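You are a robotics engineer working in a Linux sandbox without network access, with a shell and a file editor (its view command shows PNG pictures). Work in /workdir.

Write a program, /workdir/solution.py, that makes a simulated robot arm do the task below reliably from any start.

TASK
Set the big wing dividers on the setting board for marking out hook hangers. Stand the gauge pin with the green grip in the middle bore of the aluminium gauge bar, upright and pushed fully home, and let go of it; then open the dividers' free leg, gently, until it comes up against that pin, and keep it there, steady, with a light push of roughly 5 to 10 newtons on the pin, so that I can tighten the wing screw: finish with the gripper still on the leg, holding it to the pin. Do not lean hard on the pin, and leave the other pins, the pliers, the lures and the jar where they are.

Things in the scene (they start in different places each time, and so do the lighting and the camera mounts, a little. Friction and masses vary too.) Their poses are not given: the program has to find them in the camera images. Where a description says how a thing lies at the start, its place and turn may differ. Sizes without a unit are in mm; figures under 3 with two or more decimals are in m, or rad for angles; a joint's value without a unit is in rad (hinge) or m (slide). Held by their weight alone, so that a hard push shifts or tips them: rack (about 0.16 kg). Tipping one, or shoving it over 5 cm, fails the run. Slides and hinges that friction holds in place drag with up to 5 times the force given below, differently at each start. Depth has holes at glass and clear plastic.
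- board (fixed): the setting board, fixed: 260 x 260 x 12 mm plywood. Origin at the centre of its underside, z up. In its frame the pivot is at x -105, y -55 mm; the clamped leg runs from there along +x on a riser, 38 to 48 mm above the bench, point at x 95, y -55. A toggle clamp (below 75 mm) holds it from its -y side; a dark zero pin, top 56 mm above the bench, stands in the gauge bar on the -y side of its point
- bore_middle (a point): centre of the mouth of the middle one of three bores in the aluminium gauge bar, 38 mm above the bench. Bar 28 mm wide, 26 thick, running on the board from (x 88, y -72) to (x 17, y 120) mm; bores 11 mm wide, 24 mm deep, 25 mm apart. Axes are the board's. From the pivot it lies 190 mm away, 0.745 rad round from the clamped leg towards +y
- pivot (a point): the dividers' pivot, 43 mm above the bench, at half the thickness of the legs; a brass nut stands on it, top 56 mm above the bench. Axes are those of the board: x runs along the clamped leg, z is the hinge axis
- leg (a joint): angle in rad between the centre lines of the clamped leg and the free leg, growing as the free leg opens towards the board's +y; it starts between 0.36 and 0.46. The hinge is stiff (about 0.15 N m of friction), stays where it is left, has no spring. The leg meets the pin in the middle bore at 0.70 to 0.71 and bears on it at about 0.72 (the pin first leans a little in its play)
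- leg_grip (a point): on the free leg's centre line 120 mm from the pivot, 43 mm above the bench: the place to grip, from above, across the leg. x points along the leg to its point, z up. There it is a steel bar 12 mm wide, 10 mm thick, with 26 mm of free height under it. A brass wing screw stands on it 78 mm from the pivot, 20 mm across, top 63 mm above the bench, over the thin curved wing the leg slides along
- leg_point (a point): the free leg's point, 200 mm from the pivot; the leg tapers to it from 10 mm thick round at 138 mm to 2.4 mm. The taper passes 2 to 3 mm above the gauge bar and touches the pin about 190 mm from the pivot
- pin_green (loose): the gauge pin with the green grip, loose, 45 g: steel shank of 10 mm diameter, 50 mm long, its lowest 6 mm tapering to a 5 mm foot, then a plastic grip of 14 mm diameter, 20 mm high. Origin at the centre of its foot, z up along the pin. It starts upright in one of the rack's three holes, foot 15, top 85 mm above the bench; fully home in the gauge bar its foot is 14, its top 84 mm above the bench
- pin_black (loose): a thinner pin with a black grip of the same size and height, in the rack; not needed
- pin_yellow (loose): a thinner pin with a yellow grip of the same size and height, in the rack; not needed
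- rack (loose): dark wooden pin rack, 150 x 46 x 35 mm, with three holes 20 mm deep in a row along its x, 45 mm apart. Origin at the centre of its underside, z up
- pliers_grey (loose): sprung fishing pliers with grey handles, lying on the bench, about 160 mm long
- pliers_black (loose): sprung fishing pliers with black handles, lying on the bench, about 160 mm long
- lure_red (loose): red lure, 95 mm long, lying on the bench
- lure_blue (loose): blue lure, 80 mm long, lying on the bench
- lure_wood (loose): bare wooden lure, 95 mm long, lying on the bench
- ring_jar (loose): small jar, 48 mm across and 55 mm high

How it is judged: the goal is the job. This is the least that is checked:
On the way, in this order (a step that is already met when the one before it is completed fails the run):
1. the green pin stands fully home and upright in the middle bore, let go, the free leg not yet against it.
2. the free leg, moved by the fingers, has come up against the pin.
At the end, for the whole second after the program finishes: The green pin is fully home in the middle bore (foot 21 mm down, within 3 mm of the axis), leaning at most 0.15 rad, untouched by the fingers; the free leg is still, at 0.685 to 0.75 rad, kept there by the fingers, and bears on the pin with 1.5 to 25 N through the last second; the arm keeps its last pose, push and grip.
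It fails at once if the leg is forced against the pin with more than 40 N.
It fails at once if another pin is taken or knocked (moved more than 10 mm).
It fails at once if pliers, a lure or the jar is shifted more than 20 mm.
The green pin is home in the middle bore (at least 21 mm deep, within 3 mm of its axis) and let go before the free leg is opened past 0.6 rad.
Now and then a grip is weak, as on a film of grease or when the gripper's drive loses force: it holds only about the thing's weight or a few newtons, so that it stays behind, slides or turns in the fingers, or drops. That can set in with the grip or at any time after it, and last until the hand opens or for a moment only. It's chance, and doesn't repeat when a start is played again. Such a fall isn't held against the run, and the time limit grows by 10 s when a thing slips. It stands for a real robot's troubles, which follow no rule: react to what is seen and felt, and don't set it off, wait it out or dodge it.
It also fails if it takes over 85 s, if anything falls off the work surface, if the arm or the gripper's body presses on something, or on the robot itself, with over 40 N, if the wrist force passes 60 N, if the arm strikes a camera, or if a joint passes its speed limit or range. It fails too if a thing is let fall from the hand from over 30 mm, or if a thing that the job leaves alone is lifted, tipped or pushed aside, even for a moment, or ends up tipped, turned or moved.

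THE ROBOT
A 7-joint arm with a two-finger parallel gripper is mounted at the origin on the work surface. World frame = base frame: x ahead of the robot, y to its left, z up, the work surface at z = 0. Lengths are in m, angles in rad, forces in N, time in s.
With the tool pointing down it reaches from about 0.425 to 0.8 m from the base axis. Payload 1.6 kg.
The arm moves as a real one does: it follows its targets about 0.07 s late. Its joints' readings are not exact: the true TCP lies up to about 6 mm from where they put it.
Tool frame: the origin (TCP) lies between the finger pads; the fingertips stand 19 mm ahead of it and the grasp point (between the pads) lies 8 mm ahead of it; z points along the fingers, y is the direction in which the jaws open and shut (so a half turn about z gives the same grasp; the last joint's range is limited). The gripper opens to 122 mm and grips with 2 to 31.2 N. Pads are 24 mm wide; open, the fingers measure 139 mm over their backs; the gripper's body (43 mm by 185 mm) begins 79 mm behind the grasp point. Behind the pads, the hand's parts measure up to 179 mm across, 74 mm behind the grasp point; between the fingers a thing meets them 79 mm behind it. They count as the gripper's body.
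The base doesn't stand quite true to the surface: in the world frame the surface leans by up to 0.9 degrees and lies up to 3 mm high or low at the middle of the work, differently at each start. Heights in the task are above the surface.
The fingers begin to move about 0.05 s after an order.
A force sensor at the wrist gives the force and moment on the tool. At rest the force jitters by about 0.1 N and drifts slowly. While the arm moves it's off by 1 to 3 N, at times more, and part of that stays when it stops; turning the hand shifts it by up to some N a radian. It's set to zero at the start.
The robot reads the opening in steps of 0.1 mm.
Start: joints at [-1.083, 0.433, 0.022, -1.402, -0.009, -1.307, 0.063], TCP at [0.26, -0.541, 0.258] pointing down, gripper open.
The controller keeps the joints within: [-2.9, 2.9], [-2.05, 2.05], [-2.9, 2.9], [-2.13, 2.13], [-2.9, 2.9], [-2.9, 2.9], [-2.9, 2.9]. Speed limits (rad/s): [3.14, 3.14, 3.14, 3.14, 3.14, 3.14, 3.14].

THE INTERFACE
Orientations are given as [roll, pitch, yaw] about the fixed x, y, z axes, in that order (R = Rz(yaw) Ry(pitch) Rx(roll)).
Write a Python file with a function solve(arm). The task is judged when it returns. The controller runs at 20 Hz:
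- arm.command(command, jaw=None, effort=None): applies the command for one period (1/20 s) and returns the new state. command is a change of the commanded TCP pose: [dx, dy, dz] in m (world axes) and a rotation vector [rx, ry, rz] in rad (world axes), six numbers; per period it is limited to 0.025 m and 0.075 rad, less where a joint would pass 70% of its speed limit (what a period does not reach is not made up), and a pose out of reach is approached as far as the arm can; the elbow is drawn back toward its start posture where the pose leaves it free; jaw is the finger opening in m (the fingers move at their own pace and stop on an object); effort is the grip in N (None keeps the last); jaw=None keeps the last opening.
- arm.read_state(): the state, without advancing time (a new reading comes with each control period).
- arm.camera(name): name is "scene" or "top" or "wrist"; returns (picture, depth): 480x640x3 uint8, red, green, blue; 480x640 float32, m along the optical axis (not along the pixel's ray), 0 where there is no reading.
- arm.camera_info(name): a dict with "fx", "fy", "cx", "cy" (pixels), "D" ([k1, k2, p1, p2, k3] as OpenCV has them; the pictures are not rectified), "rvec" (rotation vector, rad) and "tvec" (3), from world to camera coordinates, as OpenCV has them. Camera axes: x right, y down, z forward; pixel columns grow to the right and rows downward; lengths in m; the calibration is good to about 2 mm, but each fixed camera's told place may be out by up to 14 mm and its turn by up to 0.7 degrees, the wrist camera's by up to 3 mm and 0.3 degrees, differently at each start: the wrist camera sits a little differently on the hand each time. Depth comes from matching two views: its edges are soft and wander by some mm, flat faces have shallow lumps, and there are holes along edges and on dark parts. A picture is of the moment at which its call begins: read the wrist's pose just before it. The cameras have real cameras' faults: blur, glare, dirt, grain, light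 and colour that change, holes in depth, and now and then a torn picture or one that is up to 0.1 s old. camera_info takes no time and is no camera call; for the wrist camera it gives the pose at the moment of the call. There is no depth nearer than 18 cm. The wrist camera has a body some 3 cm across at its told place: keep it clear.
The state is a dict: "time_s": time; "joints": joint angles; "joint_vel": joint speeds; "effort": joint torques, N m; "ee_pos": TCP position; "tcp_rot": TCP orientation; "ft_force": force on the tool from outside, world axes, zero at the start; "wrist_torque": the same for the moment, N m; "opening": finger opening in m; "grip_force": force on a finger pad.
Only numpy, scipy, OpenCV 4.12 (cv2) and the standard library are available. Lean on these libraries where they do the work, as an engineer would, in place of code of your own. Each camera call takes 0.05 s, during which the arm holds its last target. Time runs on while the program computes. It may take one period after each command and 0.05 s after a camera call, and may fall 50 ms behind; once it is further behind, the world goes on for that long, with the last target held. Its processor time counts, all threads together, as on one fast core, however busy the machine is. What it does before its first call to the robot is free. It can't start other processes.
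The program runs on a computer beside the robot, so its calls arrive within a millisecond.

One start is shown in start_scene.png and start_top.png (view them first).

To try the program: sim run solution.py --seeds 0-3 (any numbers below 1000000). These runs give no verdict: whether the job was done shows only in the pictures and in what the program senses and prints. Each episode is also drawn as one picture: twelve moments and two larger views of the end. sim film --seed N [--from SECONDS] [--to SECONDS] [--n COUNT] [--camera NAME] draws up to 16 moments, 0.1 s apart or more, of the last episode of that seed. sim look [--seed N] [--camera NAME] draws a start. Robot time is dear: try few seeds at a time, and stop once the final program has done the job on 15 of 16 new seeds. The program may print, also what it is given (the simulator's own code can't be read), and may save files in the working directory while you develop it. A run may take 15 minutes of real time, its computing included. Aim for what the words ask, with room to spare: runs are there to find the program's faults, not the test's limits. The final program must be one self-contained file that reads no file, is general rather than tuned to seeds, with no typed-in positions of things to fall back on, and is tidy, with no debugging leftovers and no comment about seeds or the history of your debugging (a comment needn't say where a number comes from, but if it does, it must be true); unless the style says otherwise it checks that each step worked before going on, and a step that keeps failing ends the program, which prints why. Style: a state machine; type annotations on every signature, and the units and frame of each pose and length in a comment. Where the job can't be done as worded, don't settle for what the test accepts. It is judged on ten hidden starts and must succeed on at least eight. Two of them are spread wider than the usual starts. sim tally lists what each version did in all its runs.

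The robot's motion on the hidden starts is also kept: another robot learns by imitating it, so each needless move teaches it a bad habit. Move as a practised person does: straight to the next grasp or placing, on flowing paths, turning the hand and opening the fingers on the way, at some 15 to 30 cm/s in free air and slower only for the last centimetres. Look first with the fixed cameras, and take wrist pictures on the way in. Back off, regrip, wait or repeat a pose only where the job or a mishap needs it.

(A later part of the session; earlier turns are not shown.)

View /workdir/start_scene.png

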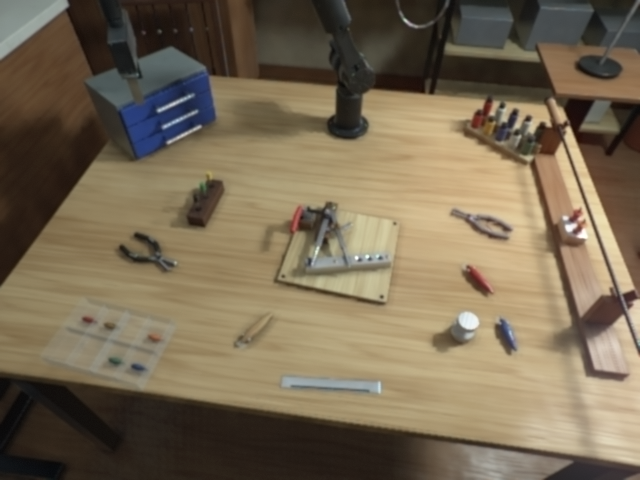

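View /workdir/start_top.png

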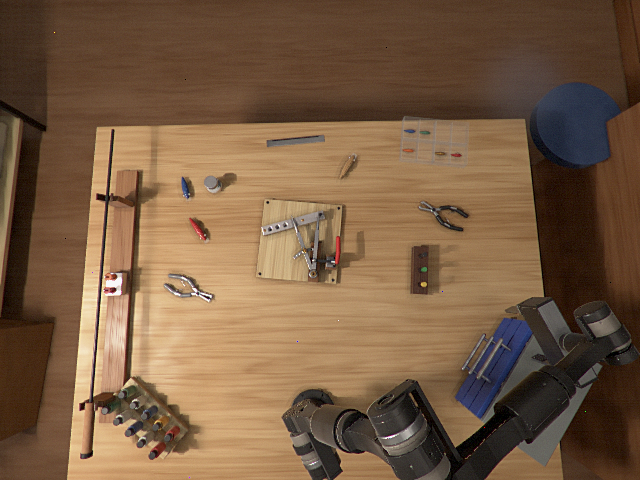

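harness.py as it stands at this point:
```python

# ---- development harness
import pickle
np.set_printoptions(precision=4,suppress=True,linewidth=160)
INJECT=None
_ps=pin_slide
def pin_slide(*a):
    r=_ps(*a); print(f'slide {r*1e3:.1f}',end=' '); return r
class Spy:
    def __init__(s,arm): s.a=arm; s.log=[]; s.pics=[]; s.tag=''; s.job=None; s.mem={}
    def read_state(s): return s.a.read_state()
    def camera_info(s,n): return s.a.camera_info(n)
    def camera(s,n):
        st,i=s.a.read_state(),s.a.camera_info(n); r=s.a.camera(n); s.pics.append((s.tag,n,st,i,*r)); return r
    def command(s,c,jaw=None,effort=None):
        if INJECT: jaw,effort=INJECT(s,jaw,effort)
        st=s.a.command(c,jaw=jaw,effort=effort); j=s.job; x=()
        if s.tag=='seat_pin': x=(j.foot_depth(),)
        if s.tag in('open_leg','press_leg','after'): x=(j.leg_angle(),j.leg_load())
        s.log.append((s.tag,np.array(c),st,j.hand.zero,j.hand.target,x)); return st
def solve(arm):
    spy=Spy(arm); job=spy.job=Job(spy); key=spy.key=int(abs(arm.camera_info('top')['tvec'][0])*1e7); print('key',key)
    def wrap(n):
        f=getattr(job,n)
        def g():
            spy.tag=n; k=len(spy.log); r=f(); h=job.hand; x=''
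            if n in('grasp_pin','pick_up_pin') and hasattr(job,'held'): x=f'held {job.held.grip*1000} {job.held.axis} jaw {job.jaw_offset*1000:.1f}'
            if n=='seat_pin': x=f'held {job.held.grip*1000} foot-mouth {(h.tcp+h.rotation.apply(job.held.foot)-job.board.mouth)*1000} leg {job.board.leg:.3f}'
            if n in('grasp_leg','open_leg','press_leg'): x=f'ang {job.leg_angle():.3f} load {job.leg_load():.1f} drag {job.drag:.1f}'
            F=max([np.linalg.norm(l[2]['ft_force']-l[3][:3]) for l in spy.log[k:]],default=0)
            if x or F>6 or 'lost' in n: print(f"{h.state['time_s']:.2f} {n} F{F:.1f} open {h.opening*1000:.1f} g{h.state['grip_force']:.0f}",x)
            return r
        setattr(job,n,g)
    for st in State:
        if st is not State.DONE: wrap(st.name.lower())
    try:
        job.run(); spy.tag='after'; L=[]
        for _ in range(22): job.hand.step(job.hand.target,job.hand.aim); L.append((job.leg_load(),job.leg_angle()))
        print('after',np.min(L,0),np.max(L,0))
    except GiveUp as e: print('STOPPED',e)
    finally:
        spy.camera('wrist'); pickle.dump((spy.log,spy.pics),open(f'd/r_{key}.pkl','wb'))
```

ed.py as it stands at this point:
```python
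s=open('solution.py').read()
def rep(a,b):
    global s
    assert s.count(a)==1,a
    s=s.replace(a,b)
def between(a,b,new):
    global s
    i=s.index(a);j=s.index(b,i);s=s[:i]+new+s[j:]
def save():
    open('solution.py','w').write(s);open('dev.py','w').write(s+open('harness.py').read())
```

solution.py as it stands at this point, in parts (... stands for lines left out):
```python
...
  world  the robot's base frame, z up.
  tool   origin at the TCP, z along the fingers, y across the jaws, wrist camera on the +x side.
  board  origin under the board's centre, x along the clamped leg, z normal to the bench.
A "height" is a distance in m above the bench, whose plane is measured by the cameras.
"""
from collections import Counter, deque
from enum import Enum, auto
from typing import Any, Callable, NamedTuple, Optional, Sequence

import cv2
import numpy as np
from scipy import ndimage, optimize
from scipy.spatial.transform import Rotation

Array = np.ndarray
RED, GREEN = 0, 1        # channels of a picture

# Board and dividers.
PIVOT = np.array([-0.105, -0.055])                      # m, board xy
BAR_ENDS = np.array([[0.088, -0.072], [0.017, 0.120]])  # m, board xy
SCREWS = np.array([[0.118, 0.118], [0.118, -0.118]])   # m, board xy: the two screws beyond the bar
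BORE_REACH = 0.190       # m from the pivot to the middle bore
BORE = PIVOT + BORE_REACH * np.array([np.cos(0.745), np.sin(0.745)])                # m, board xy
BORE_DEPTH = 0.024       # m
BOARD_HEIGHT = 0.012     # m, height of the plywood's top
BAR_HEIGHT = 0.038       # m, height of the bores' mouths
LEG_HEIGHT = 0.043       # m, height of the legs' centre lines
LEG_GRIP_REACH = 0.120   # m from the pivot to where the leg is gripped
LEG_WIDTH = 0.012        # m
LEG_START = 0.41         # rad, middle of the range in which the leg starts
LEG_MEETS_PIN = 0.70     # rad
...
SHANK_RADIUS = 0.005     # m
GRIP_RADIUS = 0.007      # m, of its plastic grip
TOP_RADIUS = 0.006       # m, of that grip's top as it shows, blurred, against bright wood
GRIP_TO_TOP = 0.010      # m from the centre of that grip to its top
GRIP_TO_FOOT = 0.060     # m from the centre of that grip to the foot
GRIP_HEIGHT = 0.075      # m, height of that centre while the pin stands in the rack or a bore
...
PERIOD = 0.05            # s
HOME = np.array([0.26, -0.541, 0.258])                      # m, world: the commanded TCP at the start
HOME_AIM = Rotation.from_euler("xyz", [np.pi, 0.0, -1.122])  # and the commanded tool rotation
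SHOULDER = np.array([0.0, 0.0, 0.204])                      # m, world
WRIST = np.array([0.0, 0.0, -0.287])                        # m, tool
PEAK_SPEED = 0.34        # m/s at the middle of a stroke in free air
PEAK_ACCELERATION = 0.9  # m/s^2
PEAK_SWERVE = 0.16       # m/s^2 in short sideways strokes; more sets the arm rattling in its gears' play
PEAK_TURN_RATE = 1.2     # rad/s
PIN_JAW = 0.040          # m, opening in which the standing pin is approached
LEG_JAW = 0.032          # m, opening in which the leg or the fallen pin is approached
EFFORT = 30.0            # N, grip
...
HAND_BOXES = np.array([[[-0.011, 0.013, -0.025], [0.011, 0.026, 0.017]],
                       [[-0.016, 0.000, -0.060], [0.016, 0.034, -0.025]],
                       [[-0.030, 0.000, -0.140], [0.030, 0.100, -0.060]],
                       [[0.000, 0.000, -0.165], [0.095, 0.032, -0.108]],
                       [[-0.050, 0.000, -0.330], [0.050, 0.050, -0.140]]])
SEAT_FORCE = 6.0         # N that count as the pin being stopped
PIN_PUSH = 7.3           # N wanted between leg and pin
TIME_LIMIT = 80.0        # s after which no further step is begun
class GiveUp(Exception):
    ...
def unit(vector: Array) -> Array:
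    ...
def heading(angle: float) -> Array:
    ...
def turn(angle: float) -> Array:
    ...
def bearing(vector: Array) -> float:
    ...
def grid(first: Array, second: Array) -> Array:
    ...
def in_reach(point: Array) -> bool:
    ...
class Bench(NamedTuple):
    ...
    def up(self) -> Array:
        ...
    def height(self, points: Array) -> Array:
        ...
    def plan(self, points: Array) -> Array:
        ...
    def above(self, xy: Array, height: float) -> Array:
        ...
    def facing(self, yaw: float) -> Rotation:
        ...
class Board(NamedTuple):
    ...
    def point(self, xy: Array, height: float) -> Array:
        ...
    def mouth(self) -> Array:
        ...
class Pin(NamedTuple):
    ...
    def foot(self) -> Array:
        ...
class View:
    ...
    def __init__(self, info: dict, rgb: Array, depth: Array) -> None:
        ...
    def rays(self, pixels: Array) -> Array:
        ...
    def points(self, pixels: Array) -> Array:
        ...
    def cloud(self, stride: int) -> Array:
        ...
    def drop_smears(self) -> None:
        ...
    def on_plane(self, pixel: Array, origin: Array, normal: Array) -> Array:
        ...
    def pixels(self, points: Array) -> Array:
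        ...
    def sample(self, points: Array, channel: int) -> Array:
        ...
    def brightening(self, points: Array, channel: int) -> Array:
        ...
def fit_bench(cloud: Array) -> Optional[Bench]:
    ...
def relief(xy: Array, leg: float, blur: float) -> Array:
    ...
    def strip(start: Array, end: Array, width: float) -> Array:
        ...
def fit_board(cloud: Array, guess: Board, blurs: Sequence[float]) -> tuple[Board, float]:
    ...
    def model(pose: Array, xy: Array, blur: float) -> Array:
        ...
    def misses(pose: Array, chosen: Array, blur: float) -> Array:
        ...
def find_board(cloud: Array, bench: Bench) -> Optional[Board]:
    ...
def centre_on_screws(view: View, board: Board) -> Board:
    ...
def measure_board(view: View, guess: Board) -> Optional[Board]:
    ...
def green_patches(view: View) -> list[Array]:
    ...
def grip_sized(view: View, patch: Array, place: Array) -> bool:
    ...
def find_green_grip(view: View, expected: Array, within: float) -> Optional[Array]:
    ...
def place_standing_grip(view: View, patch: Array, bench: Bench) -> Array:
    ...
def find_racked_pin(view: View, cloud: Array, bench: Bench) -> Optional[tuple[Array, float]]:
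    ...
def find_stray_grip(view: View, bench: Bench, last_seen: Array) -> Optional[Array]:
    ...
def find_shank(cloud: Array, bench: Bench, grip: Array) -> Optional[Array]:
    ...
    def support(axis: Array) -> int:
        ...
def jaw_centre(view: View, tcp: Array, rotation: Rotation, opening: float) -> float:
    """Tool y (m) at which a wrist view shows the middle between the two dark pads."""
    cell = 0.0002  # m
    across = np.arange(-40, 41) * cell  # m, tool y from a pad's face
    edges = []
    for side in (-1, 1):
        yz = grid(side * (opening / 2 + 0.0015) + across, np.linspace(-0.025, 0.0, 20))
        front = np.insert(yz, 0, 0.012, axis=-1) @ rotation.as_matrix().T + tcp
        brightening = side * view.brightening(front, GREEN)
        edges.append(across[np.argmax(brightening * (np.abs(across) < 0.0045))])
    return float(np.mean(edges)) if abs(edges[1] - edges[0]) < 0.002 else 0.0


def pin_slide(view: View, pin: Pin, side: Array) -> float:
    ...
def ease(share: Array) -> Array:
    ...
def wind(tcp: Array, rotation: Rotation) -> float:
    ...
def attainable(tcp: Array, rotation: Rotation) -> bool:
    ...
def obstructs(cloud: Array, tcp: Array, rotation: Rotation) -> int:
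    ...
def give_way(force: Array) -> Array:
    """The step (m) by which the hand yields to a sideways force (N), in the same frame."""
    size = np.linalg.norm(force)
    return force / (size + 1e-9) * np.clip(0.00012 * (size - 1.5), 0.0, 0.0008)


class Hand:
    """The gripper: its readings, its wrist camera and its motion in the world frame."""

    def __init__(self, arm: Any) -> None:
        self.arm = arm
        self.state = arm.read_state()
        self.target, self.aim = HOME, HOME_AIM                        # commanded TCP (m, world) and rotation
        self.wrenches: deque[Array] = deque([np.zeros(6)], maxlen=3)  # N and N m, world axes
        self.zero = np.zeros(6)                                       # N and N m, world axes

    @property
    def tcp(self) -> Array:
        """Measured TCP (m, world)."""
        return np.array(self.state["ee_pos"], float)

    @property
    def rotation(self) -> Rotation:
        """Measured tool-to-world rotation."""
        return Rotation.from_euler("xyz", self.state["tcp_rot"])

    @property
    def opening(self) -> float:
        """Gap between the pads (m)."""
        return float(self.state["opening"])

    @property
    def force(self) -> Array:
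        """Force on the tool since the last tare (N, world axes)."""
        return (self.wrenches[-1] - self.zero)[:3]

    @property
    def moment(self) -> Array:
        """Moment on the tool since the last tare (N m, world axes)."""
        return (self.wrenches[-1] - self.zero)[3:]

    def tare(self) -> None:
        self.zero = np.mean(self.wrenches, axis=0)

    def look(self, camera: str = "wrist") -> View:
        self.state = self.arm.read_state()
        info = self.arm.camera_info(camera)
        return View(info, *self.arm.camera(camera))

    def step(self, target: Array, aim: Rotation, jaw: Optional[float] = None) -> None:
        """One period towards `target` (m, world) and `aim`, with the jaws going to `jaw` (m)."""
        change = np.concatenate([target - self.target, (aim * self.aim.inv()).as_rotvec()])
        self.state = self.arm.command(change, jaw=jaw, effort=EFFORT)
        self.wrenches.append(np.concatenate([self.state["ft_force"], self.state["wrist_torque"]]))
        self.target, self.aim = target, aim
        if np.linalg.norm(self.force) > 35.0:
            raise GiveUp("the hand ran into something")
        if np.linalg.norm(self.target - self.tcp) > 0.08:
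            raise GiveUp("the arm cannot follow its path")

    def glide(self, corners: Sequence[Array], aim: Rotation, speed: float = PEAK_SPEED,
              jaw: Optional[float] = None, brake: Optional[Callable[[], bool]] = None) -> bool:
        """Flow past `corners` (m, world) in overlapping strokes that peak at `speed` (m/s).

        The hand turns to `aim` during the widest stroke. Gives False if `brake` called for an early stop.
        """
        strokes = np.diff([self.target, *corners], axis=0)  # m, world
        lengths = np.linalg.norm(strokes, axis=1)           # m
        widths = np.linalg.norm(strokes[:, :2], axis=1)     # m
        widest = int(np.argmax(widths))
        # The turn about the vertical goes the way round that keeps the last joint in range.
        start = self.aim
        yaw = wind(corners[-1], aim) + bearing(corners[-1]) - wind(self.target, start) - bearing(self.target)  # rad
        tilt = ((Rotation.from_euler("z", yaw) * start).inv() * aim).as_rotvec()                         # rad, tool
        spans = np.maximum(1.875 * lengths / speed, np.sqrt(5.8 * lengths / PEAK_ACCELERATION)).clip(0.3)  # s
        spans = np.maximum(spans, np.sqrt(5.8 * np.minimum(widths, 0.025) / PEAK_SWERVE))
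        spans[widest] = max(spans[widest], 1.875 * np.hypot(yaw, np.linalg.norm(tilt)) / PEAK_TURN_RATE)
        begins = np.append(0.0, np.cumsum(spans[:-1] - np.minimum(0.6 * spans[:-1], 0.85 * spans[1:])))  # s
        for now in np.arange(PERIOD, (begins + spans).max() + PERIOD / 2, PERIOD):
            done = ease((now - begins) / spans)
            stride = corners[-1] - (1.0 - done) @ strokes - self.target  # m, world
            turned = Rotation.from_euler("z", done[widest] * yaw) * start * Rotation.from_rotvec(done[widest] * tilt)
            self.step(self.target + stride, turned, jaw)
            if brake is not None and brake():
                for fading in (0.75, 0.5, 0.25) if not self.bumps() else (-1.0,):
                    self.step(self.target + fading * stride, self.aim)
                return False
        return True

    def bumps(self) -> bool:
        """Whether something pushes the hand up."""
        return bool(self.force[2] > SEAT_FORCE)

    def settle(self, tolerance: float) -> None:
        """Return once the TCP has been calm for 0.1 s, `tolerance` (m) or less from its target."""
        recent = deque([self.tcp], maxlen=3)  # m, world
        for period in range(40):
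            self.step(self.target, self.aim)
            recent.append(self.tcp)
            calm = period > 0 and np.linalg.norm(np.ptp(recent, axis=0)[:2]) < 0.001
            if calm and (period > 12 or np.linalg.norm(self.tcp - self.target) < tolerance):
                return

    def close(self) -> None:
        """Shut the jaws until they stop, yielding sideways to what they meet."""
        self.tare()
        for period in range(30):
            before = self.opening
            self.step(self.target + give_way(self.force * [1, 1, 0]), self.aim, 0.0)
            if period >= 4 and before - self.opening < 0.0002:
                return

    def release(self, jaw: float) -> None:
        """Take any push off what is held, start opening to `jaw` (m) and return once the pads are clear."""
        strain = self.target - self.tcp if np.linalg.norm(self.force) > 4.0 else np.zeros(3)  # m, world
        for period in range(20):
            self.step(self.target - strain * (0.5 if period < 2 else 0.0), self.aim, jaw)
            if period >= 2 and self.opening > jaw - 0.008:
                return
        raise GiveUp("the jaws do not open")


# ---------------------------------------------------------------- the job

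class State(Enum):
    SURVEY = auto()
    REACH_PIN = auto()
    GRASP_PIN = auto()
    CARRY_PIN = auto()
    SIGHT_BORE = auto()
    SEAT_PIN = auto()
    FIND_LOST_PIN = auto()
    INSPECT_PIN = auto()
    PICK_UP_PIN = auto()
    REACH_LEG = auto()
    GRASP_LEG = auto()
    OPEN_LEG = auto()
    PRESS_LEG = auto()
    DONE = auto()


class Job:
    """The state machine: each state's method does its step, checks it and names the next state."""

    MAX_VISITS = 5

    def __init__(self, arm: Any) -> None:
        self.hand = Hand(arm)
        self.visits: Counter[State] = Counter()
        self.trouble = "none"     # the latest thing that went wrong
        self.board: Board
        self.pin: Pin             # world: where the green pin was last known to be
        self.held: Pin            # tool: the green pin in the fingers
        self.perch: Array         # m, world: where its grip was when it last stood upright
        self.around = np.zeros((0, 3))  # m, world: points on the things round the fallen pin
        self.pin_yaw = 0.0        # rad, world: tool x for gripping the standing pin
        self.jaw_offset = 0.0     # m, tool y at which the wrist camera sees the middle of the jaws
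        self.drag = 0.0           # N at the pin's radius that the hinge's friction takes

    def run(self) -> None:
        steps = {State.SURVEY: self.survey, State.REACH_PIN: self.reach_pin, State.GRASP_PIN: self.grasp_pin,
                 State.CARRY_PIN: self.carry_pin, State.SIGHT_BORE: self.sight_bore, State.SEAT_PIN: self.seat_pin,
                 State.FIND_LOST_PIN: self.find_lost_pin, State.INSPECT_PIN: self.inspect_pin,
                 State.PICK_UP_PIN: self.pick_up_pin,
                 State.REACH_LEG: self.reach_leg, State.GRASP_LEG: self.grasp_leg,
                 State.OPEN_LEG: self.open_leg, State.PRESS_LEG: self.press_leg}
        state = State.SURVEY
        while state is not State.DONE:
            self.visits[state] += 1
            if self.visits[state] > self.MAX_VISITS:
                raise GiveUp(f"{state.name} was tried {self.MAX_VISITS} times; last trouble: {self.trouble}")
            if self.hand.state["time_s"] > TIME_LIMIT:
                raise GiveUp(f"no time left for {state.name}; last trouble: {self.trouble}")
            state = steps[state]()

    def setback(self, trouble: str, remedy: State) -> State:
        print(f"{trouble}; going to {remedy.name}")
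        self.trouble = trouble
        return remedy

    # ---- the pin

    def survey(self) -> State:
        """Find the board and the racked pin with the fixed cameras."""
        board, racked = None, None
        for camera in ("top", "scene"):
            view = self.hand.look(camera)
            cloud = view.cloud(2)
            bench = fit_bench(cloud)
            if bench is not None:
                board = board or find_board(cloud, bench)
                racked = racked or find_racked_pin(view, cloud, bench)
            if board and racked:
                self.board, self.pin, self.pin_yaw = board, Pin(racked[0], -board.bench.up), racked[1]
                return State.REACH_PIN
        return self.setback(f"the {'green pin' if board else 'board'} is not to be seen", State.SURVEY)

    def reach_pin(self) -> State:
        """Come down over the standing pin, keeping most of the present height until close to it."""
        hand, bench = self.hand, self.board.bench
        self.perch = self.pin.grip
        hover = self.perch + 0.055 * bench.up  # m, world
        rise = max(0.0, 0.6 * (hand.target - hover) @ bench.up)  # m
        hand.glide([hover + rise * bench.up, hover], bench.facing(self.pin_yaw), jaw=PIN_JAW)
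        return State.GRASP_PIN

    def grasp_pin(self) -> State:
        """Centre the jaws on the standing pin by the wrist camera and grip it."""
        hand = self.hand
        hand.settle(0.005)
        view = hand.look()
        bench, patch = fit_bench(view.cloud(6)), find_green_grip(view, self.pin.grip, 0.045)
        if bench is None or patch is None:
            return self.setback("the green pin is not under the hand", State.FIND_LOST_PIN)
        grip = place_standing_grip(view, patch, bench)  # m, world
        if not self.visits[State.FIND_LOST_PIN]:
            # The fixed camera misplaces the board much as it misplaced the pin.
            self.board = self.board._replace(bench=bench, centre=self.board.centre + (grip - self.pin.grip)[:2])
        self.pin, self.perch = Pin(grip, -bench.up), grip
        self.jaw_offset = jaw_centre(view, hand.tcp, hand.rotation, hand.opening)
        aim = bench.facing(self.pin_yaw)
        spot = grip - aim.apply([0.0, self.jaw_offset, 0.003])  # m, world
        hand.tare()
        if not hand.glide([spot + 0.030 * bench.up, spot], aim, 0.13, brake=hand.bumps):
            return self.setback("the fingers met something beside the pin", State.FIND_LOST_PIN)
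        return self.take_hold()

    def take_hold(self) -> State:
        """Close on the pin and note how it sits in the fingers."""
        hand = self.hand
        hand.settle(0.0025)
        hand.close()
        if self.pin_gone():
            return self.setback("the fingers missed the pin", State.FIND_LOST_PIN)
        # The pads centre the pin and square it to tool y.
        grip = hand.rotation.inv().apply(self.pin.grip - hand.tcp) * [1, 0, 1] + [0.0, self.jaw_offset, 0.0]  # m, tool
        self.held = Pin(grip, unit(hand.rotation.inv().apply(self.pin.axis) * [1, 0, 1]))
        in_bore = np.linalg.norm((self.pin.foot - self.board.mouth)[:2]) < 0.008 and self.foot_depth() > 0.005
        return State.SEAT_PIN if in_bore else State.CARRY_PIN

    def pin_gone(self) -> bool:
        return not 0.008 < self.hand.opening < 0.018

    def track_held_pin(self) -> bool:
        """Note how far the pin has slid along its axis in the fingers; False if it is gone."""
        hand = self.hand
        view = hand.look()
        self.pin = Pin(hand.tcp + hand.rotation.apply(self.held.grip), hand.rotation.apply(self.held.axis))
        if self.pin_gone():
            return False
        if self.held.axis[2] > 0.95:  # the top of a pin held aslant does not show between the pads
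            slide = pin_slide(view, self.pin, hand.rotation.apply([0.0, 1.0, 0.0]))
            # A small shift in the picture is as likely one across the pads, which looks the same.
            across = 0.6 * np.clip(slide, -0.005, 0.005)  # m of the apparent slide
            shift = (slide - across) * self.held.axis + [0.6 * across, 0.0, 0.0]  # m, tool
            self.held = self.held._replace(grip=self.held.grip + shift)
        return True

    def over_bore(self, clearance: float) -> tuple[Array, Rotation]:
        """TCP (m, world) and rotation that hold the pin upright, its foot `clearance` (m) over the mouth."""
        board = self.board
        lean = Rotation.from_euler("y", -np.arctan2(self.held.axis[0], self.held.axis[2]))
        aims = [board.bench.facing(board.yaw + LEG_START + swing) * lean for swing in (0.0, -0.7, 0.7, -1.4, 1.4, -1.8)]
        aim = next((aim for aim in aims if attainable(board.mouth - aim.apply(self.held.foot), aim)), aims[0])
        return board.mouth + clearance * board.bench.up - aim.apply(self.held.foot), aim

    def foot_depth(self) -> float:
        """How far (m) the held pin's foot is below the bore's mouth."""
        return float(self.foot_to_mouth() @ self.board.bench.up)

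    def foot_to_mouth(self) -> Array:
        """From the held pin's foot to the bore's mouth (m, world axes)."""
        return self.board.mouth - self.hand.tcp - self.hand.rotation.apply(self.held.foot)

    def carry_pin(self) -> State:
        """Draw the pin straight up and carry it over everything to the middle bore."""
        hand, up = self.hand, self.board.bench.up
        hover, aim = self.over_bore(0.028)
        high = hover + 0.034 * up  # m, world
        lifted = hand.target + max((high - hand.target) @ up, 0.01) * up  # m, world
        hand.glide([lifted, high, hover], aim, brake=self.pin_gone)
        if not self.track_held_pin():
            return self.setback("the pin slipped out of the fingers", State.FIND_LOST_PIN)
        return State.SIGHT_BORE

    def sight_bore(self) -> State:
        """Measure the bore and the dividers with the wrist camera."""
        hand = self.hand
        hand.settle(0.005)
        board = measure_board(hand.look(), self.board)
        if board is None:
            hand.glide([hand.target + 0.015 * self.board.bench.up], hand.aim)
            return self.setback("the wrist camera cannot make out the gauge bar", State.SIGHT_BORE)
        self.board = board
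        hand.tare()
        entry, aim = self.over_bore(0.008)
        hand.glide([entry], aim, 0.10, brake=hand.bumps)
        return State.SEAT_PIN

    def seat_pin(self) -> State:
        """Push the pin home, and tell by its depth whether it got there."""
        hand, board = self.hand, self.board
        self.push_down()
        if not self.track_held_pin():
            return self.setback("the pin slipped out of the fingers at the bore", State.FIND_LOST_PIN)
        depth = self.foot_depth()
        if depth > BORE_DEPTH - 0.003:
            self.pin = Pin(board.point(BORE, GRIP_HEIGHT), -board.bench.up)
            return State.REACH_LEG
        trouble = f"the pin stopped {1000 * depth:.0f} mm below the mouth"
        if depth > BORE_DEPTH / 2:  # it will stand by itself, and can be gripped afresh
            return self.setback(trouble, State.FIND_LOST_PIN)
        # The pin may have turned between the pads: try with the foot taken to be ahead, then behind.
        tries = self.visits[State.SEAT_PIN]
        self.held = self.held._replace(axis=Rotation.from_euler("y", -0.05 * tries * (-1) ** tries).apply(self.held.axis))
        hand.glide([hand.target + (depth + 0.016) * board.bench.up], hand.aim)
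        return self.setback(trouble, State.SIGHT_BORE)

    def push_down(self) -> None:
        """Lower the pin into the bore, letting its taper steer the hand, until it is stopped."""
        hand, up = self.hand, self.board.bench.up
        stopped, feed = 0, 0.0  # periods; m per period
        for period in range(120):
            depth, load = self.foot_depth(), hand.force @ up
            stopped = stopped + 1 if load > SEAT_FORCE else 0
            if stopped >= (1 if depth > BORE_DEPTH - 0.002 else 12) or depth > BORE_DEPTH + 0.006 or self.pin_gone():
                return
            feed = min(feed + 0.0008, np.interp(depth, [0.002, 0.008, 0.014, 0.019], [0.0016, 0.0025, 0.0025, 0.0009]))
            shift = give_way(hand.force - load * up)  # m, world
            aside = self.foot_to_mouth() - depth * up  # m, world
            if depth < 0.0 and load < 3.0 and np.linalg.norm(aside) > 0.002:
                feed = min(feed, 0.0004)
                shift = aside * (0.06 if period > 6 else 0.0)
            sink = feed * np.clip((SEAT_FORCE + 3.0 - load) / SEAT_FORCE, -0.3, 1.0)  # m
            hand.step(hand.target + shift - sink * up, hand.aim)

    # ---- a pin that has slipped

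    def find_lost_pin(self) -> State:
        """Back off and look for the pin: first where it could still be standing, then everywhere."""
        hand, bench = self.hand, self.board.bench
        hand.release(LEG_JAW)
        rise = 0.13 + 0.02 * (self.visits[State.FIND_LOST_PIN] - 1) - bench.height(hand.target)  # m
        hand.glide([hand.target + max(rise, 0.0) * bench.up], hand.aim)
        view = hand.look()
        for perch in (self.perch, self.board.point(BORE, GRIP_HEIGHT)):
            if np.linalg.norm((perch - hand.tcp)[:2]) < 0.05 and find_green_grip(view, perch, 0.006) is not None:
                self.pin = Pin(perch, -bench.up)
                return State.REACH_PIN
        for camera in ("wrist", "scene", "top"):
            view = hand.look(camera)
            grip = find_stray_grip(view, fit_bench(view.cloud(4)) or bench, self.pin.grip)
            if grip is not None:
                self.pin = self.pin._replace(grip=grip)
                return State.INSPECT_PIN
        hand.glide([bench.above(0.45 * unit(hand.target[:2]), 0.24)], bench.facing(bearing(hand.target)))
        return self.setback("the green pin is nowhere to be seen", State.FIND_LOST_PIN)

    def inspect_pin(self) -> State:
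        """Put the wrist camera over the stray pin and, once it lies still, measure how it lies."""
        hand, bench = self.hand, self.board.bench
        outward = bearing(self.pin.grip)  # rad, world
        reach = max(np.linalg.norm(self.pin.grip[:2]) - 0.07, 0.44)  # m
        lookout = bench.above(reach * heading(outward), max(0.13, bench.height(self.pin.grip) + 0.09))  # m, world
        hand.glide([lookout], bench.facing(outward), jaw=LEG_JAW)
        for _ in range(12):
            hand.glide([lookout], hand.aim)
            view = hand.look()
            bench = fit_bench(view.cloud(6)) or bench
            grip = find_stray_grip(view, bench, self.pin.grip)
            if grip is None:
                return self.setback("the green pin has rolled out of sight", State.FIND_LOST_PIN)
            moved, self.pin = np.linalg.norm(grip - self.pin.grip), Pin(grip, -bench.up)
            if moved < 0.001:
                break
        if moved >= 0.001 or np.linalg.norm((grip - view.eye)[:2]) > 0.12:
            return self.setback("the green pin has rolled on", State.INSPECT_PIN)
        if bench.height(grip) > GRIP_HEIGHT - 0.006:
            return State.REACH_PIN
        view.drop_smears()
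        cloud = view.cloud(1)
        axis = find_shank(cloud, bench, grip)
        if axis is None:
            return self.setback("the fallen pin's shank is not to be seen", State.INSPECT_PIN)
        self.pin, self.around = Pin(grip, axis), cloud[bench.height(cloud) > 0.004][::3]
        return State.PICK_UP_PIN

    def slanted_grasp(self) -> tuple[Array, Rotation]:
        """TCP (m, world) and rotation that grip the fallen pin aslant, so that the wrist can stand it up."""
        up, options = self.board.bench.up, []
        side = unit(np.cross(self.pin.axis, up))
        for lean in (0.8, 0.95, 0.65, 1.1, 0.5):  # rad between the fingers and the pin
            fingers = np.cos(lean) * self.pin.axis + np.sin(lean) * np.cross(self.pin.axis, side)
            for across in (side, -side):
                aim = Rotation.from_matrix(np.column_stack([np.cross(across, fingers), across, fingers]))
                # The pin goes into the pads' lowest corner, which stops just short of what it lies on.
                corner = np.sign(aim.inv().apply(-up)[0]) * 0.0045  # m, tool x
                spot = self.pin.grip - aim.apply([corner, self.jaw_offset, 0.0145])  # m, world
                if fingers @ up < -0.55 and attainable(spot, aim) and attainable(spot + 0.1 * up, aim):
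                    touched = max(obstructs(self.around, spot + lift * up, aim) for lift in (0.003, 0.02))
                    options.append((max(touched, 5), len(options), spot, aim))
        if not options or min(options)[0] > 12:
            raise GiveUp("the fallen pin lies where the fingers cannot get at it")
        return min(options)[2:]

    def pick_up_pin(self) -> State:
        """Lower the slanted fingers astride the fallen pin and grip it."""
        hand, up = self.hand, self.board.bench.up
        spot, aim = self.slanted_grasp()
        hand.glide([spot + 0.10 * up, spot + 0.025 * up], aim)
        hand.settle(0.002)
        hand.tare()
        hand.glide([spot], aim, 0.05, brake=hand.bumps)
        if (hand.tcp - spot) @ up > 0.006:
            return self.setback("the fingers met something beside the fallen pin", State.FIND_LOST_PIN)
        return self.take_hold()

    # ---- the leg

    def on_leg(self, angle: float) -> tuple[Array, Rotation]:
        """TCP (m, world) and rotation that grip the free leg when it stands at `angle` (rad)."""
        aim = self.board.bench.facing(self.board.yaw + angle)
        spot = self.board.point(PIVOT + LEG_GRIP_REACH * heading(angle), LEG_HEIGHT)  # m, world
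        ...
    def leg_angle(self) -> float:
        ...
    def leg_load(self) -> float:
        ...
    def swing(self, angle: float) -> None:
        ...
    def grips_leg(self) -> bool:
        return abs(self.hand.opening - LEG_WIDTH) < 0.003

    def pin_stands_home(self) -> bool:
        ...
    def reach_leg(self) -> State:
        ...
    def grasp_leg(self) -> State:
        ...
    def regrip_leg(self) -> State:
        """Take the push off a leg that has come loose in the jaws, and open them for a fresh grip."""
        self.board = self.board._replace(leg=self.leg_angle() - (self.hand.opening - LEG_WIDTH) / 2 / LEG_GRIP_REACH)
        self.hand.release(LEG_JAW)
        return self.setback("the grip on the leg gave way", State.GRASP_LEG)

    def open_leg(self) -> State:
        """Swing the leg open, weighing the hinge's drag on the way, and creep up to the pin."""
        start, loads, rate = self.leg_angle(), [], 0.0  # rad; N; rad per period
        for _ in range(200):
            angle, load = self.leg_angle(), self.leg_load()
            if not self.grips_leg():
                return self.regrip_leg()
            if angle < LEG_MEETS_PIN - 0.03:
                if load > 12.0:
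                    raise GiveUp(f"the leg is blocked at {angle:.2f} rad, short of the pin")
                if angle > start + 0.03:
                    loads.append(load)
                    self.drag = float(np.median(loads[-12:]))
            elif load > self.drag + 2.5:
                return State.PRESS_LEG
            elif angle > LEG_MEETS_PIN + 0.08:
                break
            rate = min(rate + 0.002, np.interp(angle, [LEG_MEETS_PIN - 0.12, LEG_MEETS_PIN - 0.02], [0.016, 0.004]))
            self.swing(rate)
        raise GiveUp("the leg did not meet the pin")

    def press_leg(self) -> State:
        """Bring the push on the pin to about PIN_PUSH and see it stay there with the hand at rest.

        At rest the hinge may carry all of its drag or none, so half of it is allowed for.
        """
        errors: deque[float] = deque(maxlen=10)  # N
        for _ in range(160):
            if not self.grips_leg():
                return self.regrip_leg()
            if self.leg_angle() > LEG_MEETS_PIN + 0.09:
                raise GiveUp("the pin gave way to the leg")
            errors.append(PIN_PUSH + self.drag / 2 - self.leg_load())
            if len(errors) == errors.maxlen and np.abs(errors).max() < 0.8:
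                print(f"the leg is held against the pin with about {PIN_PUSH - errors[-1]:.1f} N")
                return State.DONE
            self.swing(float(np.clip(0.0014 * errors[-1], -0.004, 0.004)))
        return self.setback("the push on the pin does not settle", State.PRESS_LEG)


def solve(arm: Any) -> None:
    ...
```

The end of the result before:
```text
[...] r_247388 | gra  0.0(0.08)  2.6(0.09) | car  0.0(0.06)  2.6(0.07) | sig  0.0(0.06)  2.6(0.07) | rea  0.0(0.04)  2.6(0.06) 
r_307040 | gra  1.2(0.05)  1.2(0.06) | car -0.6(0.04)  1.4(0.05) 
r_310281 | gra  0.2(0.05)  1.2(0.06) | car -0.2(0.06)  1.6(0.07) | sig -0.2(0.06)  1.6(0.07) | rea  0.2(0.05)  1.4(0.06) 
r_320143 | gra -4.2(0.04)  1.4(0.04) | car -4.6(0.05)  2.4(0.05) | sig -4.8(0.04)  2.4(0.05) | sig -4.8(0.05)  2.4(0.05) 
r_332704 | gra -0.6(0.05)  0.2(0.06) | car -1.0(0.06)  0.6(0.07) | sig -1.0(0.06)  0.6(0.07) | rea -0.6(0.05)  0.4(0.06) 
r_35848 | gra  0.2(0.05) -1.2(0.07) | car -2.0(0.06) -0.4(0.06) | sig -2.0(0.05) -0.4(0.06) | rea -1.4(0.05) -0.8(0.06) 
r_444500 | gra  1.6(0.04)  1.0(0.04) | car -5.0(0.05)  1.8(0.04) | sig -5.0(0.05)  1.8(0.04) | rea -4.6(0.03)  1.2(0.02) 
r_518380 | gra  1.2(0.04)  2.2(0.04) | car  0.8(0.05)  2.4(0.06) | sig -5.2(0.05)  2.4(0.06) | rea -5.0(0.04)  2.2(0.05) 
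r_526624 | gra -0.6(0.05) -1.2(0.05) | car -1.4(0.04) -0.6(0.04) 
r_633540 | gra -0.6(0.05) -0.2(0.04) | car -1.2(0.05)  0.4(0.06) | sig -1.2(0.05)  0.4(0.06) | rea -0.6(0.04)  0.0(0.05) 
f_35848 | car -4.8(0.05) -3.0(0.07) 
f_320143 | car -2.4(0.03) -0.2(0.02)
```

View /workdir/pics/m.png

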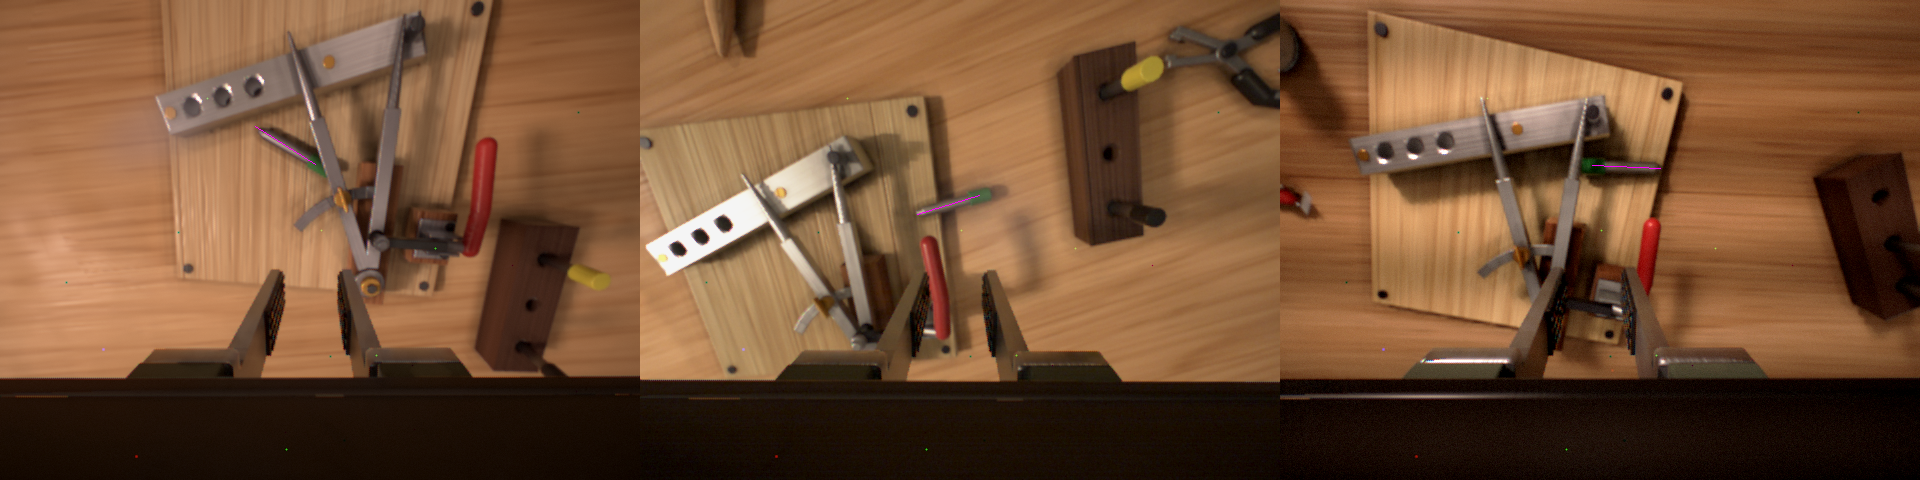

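```bash
cd /workdir; python3 - <<'E'
from ed import *
between("    cell = 0.0002  # m","def pin_slide",'''    across = np.arange(-0.006, 0.006, 0.0002)  # m, tool y from where a pad's edge should show
    edges = []
    for side in (-1, 1):
        yz = grid(side * (opening / 2 + 0.0018) + across, np.linspace(-0.025, 0.0, 20))  # m, tool
        front = np.insert(yz, 0, 0.012, axis=-1) @ rotation.as_matrix().T + tcp          # m, world
        edges.append(side * view.brightening(front, GREEN))
    pairs = np.minimum.outer(*edges) * (np.abs(np.subtract.outer(across, across)) < 0.002)
    first, second = np.unravel_index(np.argmax(pairs * np.add.outer(*edges).clip(0.0)), pairs.shape)
    return float(across[first] + across[second]) / 2 if pairs.max() > 0.01 else 0.0


''')
between("    def slanted_grasp","    # ---- the leg",'''    def grasp_of_fallen(self, leans: Sequence[float], places: Sequence[float]) -> Optional[tuple[Array, Rotation]]:
        """The first free TCP (m, world) and rotation for gripping the fallen pin.

        `leans` are angles (rad) between fingers and pin, `places` distances (m) from the grip towards the foot.
        """
        up = self.board.bench.up
        side = unit(np.cross(self.pin.axis, up))
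        for lean, place, across in product(leans, places, (side, -side)):
            fingers = np.cos(lean) * self.pin.axis + np.sin(lean) * np.cross(self.pin.axis, side)
            aim = Rotation.from_matrix(np.column_stack([np.cross(across, fingers), across, fingers]))
            # The pin goes into the pads' lowest part, which stops just short of what it lies on.
            lowest = np.clip(0.01 * aim.inv().apply(-up)[0], -0.0045, 0.0045)  # m, tool x
            pinch = [lowest, self.jaw_offset, 0.0145 if place < GRIP_TO_TOP else 0.0155]  # m, tool
            spot = self.pin.grip + place * self.pin.axis - aim.apply(pinch)  # m, world
            if (fingers @ up < -0.55 and attainable(spot, aim) and attainable(spot + 0.1 * up, aim)
                    and all(obstructs(self.around, spot + lift * up, aim) < 8 for lift in (0.003, 0.02))):
                return spot, aim
        return None

    def straddle_fallen(self, spot: Array, aim: Rotation) -> bool:
        """Lower the open fingers to `spot` (m, world); False if they are stopped on the way."""
        hand, up = self.hand, self.board.bench.up
        hand.glide([spot + 0.11 * up, spot + 0.04 * up], aim)
        hand.settle(0.002)
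        hand.tare()
        hand.glide([spot], aim, 0.06, brake=hand.bumps)
        return bool((hand.tcp - spot) @ up < 0.006)

    def pick_up_pin(self) -> State:
        """Grip the fallen pin aslant, so that a turn of the wrist can stand it up."""
        grasp = self.grasp_of_fallen((0.8, 0.95, 0.65, 1.1, 0.5), (0.0,))
        if grasp is None:
            return self.setback("the fallen pin's grip is hemmed in", State.FREE_PIN)
        if not self.straddle_fallen(*grasp):
            return self.setback("the fingers met something beside the fallen pin", State.FIND_LOST_PIN)
        return self.take_hold()

    def way_out(self) -> Optional[Array]:
        """The shortest level shift (m, world axes) that brings the gripped pin out from under things."""
        hand, bench = self.hand, self.board.bench
        over = self.around[bench.height(self.around) > bench.height(np.array([self.pin.grip, self.pin.foot])).max() + 0.01]
        spine = self.pin.grip + np.outer(np.linspace(-0.012, 0.055, 12), self.pin.axis)  # m, world
        for distance, angle in product((0.0, 0.01, 0.02, 0.03, 0.045), np.arange(0.0, 6.28, 0.3)):
            shift = np.append(distance * heading(angle), 0.0)
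            covering = (spatial.distance.cdist(over[:, :2], (spine + shift)[:, :2]) < 0.009).any(axis=1).sum()
            if covering < 3 and all(obstructs(self.around, hand.tcp + share * shift + 0.004 * bench.up, hand.aim) < 8
                                    for share in (0.5, 1.0)):
                return shift
        return None

    def free_pin(self) -> State:
        """Take a hemmed-in pin wherever it can be got at and lay it on the empty part of the board."""
        hand, board, up = self.hand, self.board, self.board.bench.up
        grasp = self.grasp_of_fallen((1.57, 1.3, 1.85), (0.030, 0.024, 0.038, 0.0, 0.046))
        if grasp is None:
            raise GiveUp("the fallen pin lies where the fingers cannot get at it")
        if not self.straddle_fallen(*grasp):
            return self.setback("the fingers met something beside the fallen pin", State.FIND_LOST_PIN)
        if self.take_hold() is State.FIND_LOST_PIN:
            return State.FIND_LOST_PIN
        shift = self.way_out()
        if shift is None:
            raise GiveUp("the fallen pin is trapped")
        hand.glide([hand.target + 0.004 * up, hand.target + 0.004 * up + shift], hand.aim, 0.06)
        yaw = board.yaw - np.sign(self.held.axis[0]) * np.pi / 2  # rad, world: the foot points along board -y
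        aim = board.bench.facing(yaw) * Rotation.from_euler("y", np.arctan(self.held.axis[2] / self.held.axis[0]))
        self.pin = self.pin._replace(grip=board.point(LAY_BY, BOARD_HEIGHT + GRIP_RADIUS))
        spot = self.pin.grip - aim.apply(self.held.grip)  # m, world
        if hand.glide([hand.target + 0.12 * up, spot + 0.12 * up, spot + 0.02 * up], aim, brake=self.pin_gone):
            hand.tare()
            hand.glide([spot], aim, 0.05, brake=hand.bumps)
        return State.FIND_LOST_PIN

''')
rep("from typing","from itertools import product\nfrom typing")
rep("import ndimage, optimize","import ndimage, optimize, spatial")
rep("    PICK_UP_PIN = auto()\n","    PICK_UP_PIN = auto()\n    FREE_PIN = auto()\n")
rep("self.pick_up_pin,\n","self.pick_up_pin, State.FREE_PIN: self.free_pin,\n")
rep("BORE_REACH = ","LAY_BY = np.array([-0.060, 0.105])                      # m, board xy: empty plywood to lay a fallen pin on\nBORE_REACH = ")
between("        errors: deque[float]","        return self.setback(\"the push",'''        rested = 0  # periods for which the hand has been still
        for _ in range(160):
            if not self.grips_leg():
                return self.regrip_leg()
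            if self.leg_angle() > LEG_MEETS_PIN + 0.10:
                raise GiveUp("the pin gave way to the leg")
            lack = PIN_PUSH + self.drag / 2 - self.leg_load()  # N
            rested = rested + 1 if abs(lack) < (0.9 if rested else 0.3) else 0
            if rested > 15:
                print(f"the leg is held against the pin with about {PIN_PUSH - lack:.1f} N")
                return State.DONE
            if rested:
                self.hand.step(self.hand.target, self.hand.aim)
            else:
                self.swing(float(np.clip(0.0018 * lack, -0.004, 0.004)))
''')
rep("LEG_MEETS_PIN + 0.08","LEG_MEETS_PIN + 0.10")
rep("[LEG_MEETS_PIN - 0.12, LEG_MEETS_PIN - 0.02]","[LEG_MEETS_PIN - 0.11, LEG_MEETS_PIN - 0.01]")
between("        self.board = self.board._replace(leg=self.leg_angle() -","        self.hand.release(LEG_JAW)",'''        lag = (self.hand.opening - LEG_WIDTH) / 2 / LEG_GRIP_REACH  # rad by which the leg trails the jaws
        self.board = self.board._replace(leg=self.leg_angle() - lag)
''')
rep("        return abs(self.hand.opening - LEG_WIDTH) < 0.003","        return abs(self.hand.opening - LEG_WIDTH) < 0.003")
h=open('harness.py').read()
h=h.replace("job.hand.step(job.hand.target,job.hand.aim); L","arm.camera('top'); H=job.hand; H.state=arm.read_state(); H.wrenches.append(np.r_[H.state['ft_force'],H.state['wrist_torque']]); L")
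h=h.replace("        print('after'","        print('weak',[(l[0],round(l[2]['time_s'],1),round(l[2]['grip_force'],1)) for l in spy.log if l[2]['opening']<.0145 and l[2]['grip_force']<22][::8])\n        print('after'")
open('harness.py','w').write(h)
save()
E
python3 - <<'E'
import os;os.chdir('/workdir')
from solution import *
import pickle,glob
for f in sorted(glob.glob('d/r_*')):
    print(f,[round(1e3*jaw_centre(View(*p[3:]),p[2]['ee_pos'],Rotation.from_euler('xyz',p[2]['tcp_rot']),p[2]['opening']),1) for p in pickle.load(open(f,'rb'))[1] if p[1]=='wrist'][:7])
E
(cat dev.py inj.py; echo "DROP=24;WEAK=0") > dev2.py; sim run dev2.py --seeds 10,12,13,14
```

```text
d/r_110600.pkl [1.9, 1.7, 1.7, 1.7, 1.8, 1.7]
d/r_139292.pkl [1.7, 1.6, 1.6, 1.6, 1.7, 1.7, 1.7]
d/r_205729.pkl [0.7, 0.7, 0.6, 0.6, 0.7, 0.6]
d/r_247388.pkl [1.3, 2.5, 1.3, 1.3, 1.3, 1.3]
d/r_307040.pkl [1.2, 0.3, 0.4, 1.3, 1.3, 1.3]
d/r_310281.pkl [0.8, 0.8, 0.8, 0.8, 0.8, 0.8]
d/r_320143.pkl [1.7, 1.7, 1.7, 1.7, 1.7, 1.7, 1.7]
d/r_332704.pkl [-0.2, -0.1, -0.1, -0.1, -0.2, -0.3]
d/r_35848.pkl [-0.4, -1.1, -1.1, -1.2, -1.1, -1.2]
d/r_444500.pkl [1.2, 1.2, 1.2, 1.2, 1.2, 1.1]
d/r_518380.pkl [1.6, 1.6, 1.5, 1.5, 1.7, 1.5]
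d/r_526624.pkl [-0.9, -0.9, -0.9, -0.9, -0.9, -0.9, -0.9]
d/r_633540.pkl [-0.3, -0.3, -0.3, -0.4, -0.3, 0.4]
seed 10: ran (12.47 s, 0.27 s of it while the program computed)
  peaks (forces smoothed over 0.04 s; joint_speed as a share of its limit): {'wrist_N': 5.54, 'joint_speed': 0.31}
  printed:
    key 526624
    3.65 grasp_pin F1.8 open 13.1 g30 held [ 1.0604 -0.9     2.2113] [0.001 0.    1.   ] jaw -0.9
    the pin slipped out of the fingers; going to FIND_LOST_PIN
    5.70 find_lost_pin F1.3 open 32.0 g0 
    the fallen pin's grip is hemmed in; going to FREE_PIN
    7.35 pick_up_pin F0.0 open 32.0 g0 held [ 1.0604 -0.9     2.2113] [0.001 0.    1.   ] jaw -0.9
    STOPPED the fallen pin is trapped
seed 12: ran (39.43 s, 0.38 s of it while the program computed)
  peaks (forces smoothed over 0.04 s; joint_speed as a share of its limit): {'wrist_N': 15.69, 'joint_speed': 0.64}
  printed:
    key 307040
    3.75 grasp_pin F1.6 open 13.2 g30 held [0.5703 1.2    2.1494] [-0.0002 -0.      1.    ] jaw 1.2
    the pin slipped out of the fingers; going to FIND_LOST_PIN
    5.80 find_lost_pin F1.1 open 32.0 g0 
    the fallen pin's grip is hemmed in; going to FREE_PIN
    7.10 pick_up_pin F0.0 open 32.0 g0 held [0.5703 1.2    2.1494] [-0.0002 -0.      1.    ] jaw 1.2
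    16.26 find_lost_pin F2.8 open 32.0 g0 
    24.52 pick_up_pin F3.5 open 13.0 g30 held [ 4.3842  1.2    13.7769] [-0.7166  0.      0.6975] jaw 1.2
    30.77 seat_pin F6.9 open 13.0 g30 held [ 4.3842  1.2    13.7769] foot-mouth [  1.3053  -0.2542 -26.0179] leg 0.394
    32.83 reach_leg F7.8 open 32.0 g0 
    33.92 grasp_leg F4.0 open 11.9 g30 ang 0.388 load -0.3 drag 0.0
    35.52 open_leg F10.8 open 11.9 g30 ang 0.701 load 4.6 drag 1.8
    the leg is held against the pin with about 7.9 N
    36.98 press_leg F15.5 open 11.9 g30 ang 0.705 load 8.8 drag 1.8
    weak [('find_lost_pin', 5.3, 0.0)]
    after [8.7583 0.7048] [8.9457 0.7051]
seed 13: ran (32.86 s, 0.16 s of it while the program computed)
  peaks (forces smoothed over 0.04 s; joint_speed as a share of its limit): {'wrist_N': 13.3, 'joint_speed': 0.54}
  printed:
    key 126860
    4.05 grasp_pin F2.1 open 13.2 g30 held [1.0578 2.     1.4102] [0.0015 0.     1.    ] jaw 2.0
    the pin slipped out of the fingers; going to FIND_LOST_PIN
    6.10 find_lost_pin F1.3 open 32.0 g0 
    12.31 pick_up_pin F3.9 open 13.1 g31 held [-3.305   2.     11.8806] [0.8898 0.     0.4563] jaw 2.0
    the pin stopped 3 mm below the mouth; going to SIGHT_BORE
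    17.71 seat_pin F9.2 open 13.1 g30 held [-3.305   2.     11.8806] foot-mouth [ 1.2686 -4.7897 -2.0424] leg 0.371
    the wrist camera cannot make out the gauge bar; going to SIGHT_BORE
    the wrist camera cannot make out the gauge bar; going to SIGHT_BORE
    the wrist camera cannot make out the gauge bar; going to SIGHT_BORE
    21.71 seat_pin F7.2 open 13.1 g30 held [-3.305   2.     11.8806] foot-mouth [ -0.086   -0.2657 -27.2739] leg 0.371
    24.91 reach_leg F8.0 open 32.0 g0 
    26.11 grasp_leg F2.1 open 11.9 g30 ang 0.379 load 1.9 drag 0.0
    28.11 open_leg F11.9 open 12.1 g30 ang 0.727 load 5.3 drag 2.5
    the leg is held against the pin with about 7.4 N
    30.41 press_leg F14.0 open 13.1 g33 ang 0.731 load 8.7 drag 2.5
    weak [('find_lost_pin', 5.6, 0.0)]
    after [8.5436 0.7308] [8.7012 0.7312]
seed 14: ran (29.08 s, 0.08 s of it while the program computed)
  peaks (forces smoothed over 0.04 s; joint_speed as a share of its limit): {'wrist_N': 9.07, 'joint_speed': 0.62}
  printed:
    key 421176
    3.95 grasp_pin F2.1 open 13.1 g30 held [0.8713 1.4    2.0408] [0.0009 0.     1.    ] jaw 1.4
    the pin slipped out of the fingers; going to FIND_LOST_PIN
    6.00 find_lost_pin F0.9 open 32.0 g0 
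    12.08 pick_up_pin F4.4 open 13.1 g33 held [-4.7035  1.4    14.09  ] [0.7104 0.     0.7038] jaw 1.4
    17.93 carry_pin F6.3 open 13.1 g30 
    19.98 seat_pin F6.1 open 13.1 g30 held [-4.7035  1.4    14.09  ] foot-mouth [ -0.1345  -0.0022 -26.3748] leg 0.448
    22.03 reach_leg F6.3 open 32.0 g0 
    23.13 grasp_leg F1.4 open 11.9 g30 ang 0.434 load 0.6 drag 0.0
    24.98 open_leg F8.9 open 12.0 g30 ang 0.722 load 5.9 drag 3.3
    the leg is held against the pin with about 7.8 N
    26.63 press_leg F8.9 open 12.3 g31 ang 0.726 load 9.4 drag 3.3
    weak [('find_lost_pin', 5.5, 0.0)]
    after [9.4012 0.726 ] [9.5736 0.7265]
seed 10 drawn, picture: /workdir/pics/film_28_10.png
seed 12 drawn, picture: /workdir/pics/film_28_12.png
seed 13 drawn, picture: /workdir/pics/film_28_13.png
seed 14 drawn, picture: /workdir/pics/film_28_14.png
4 run
```

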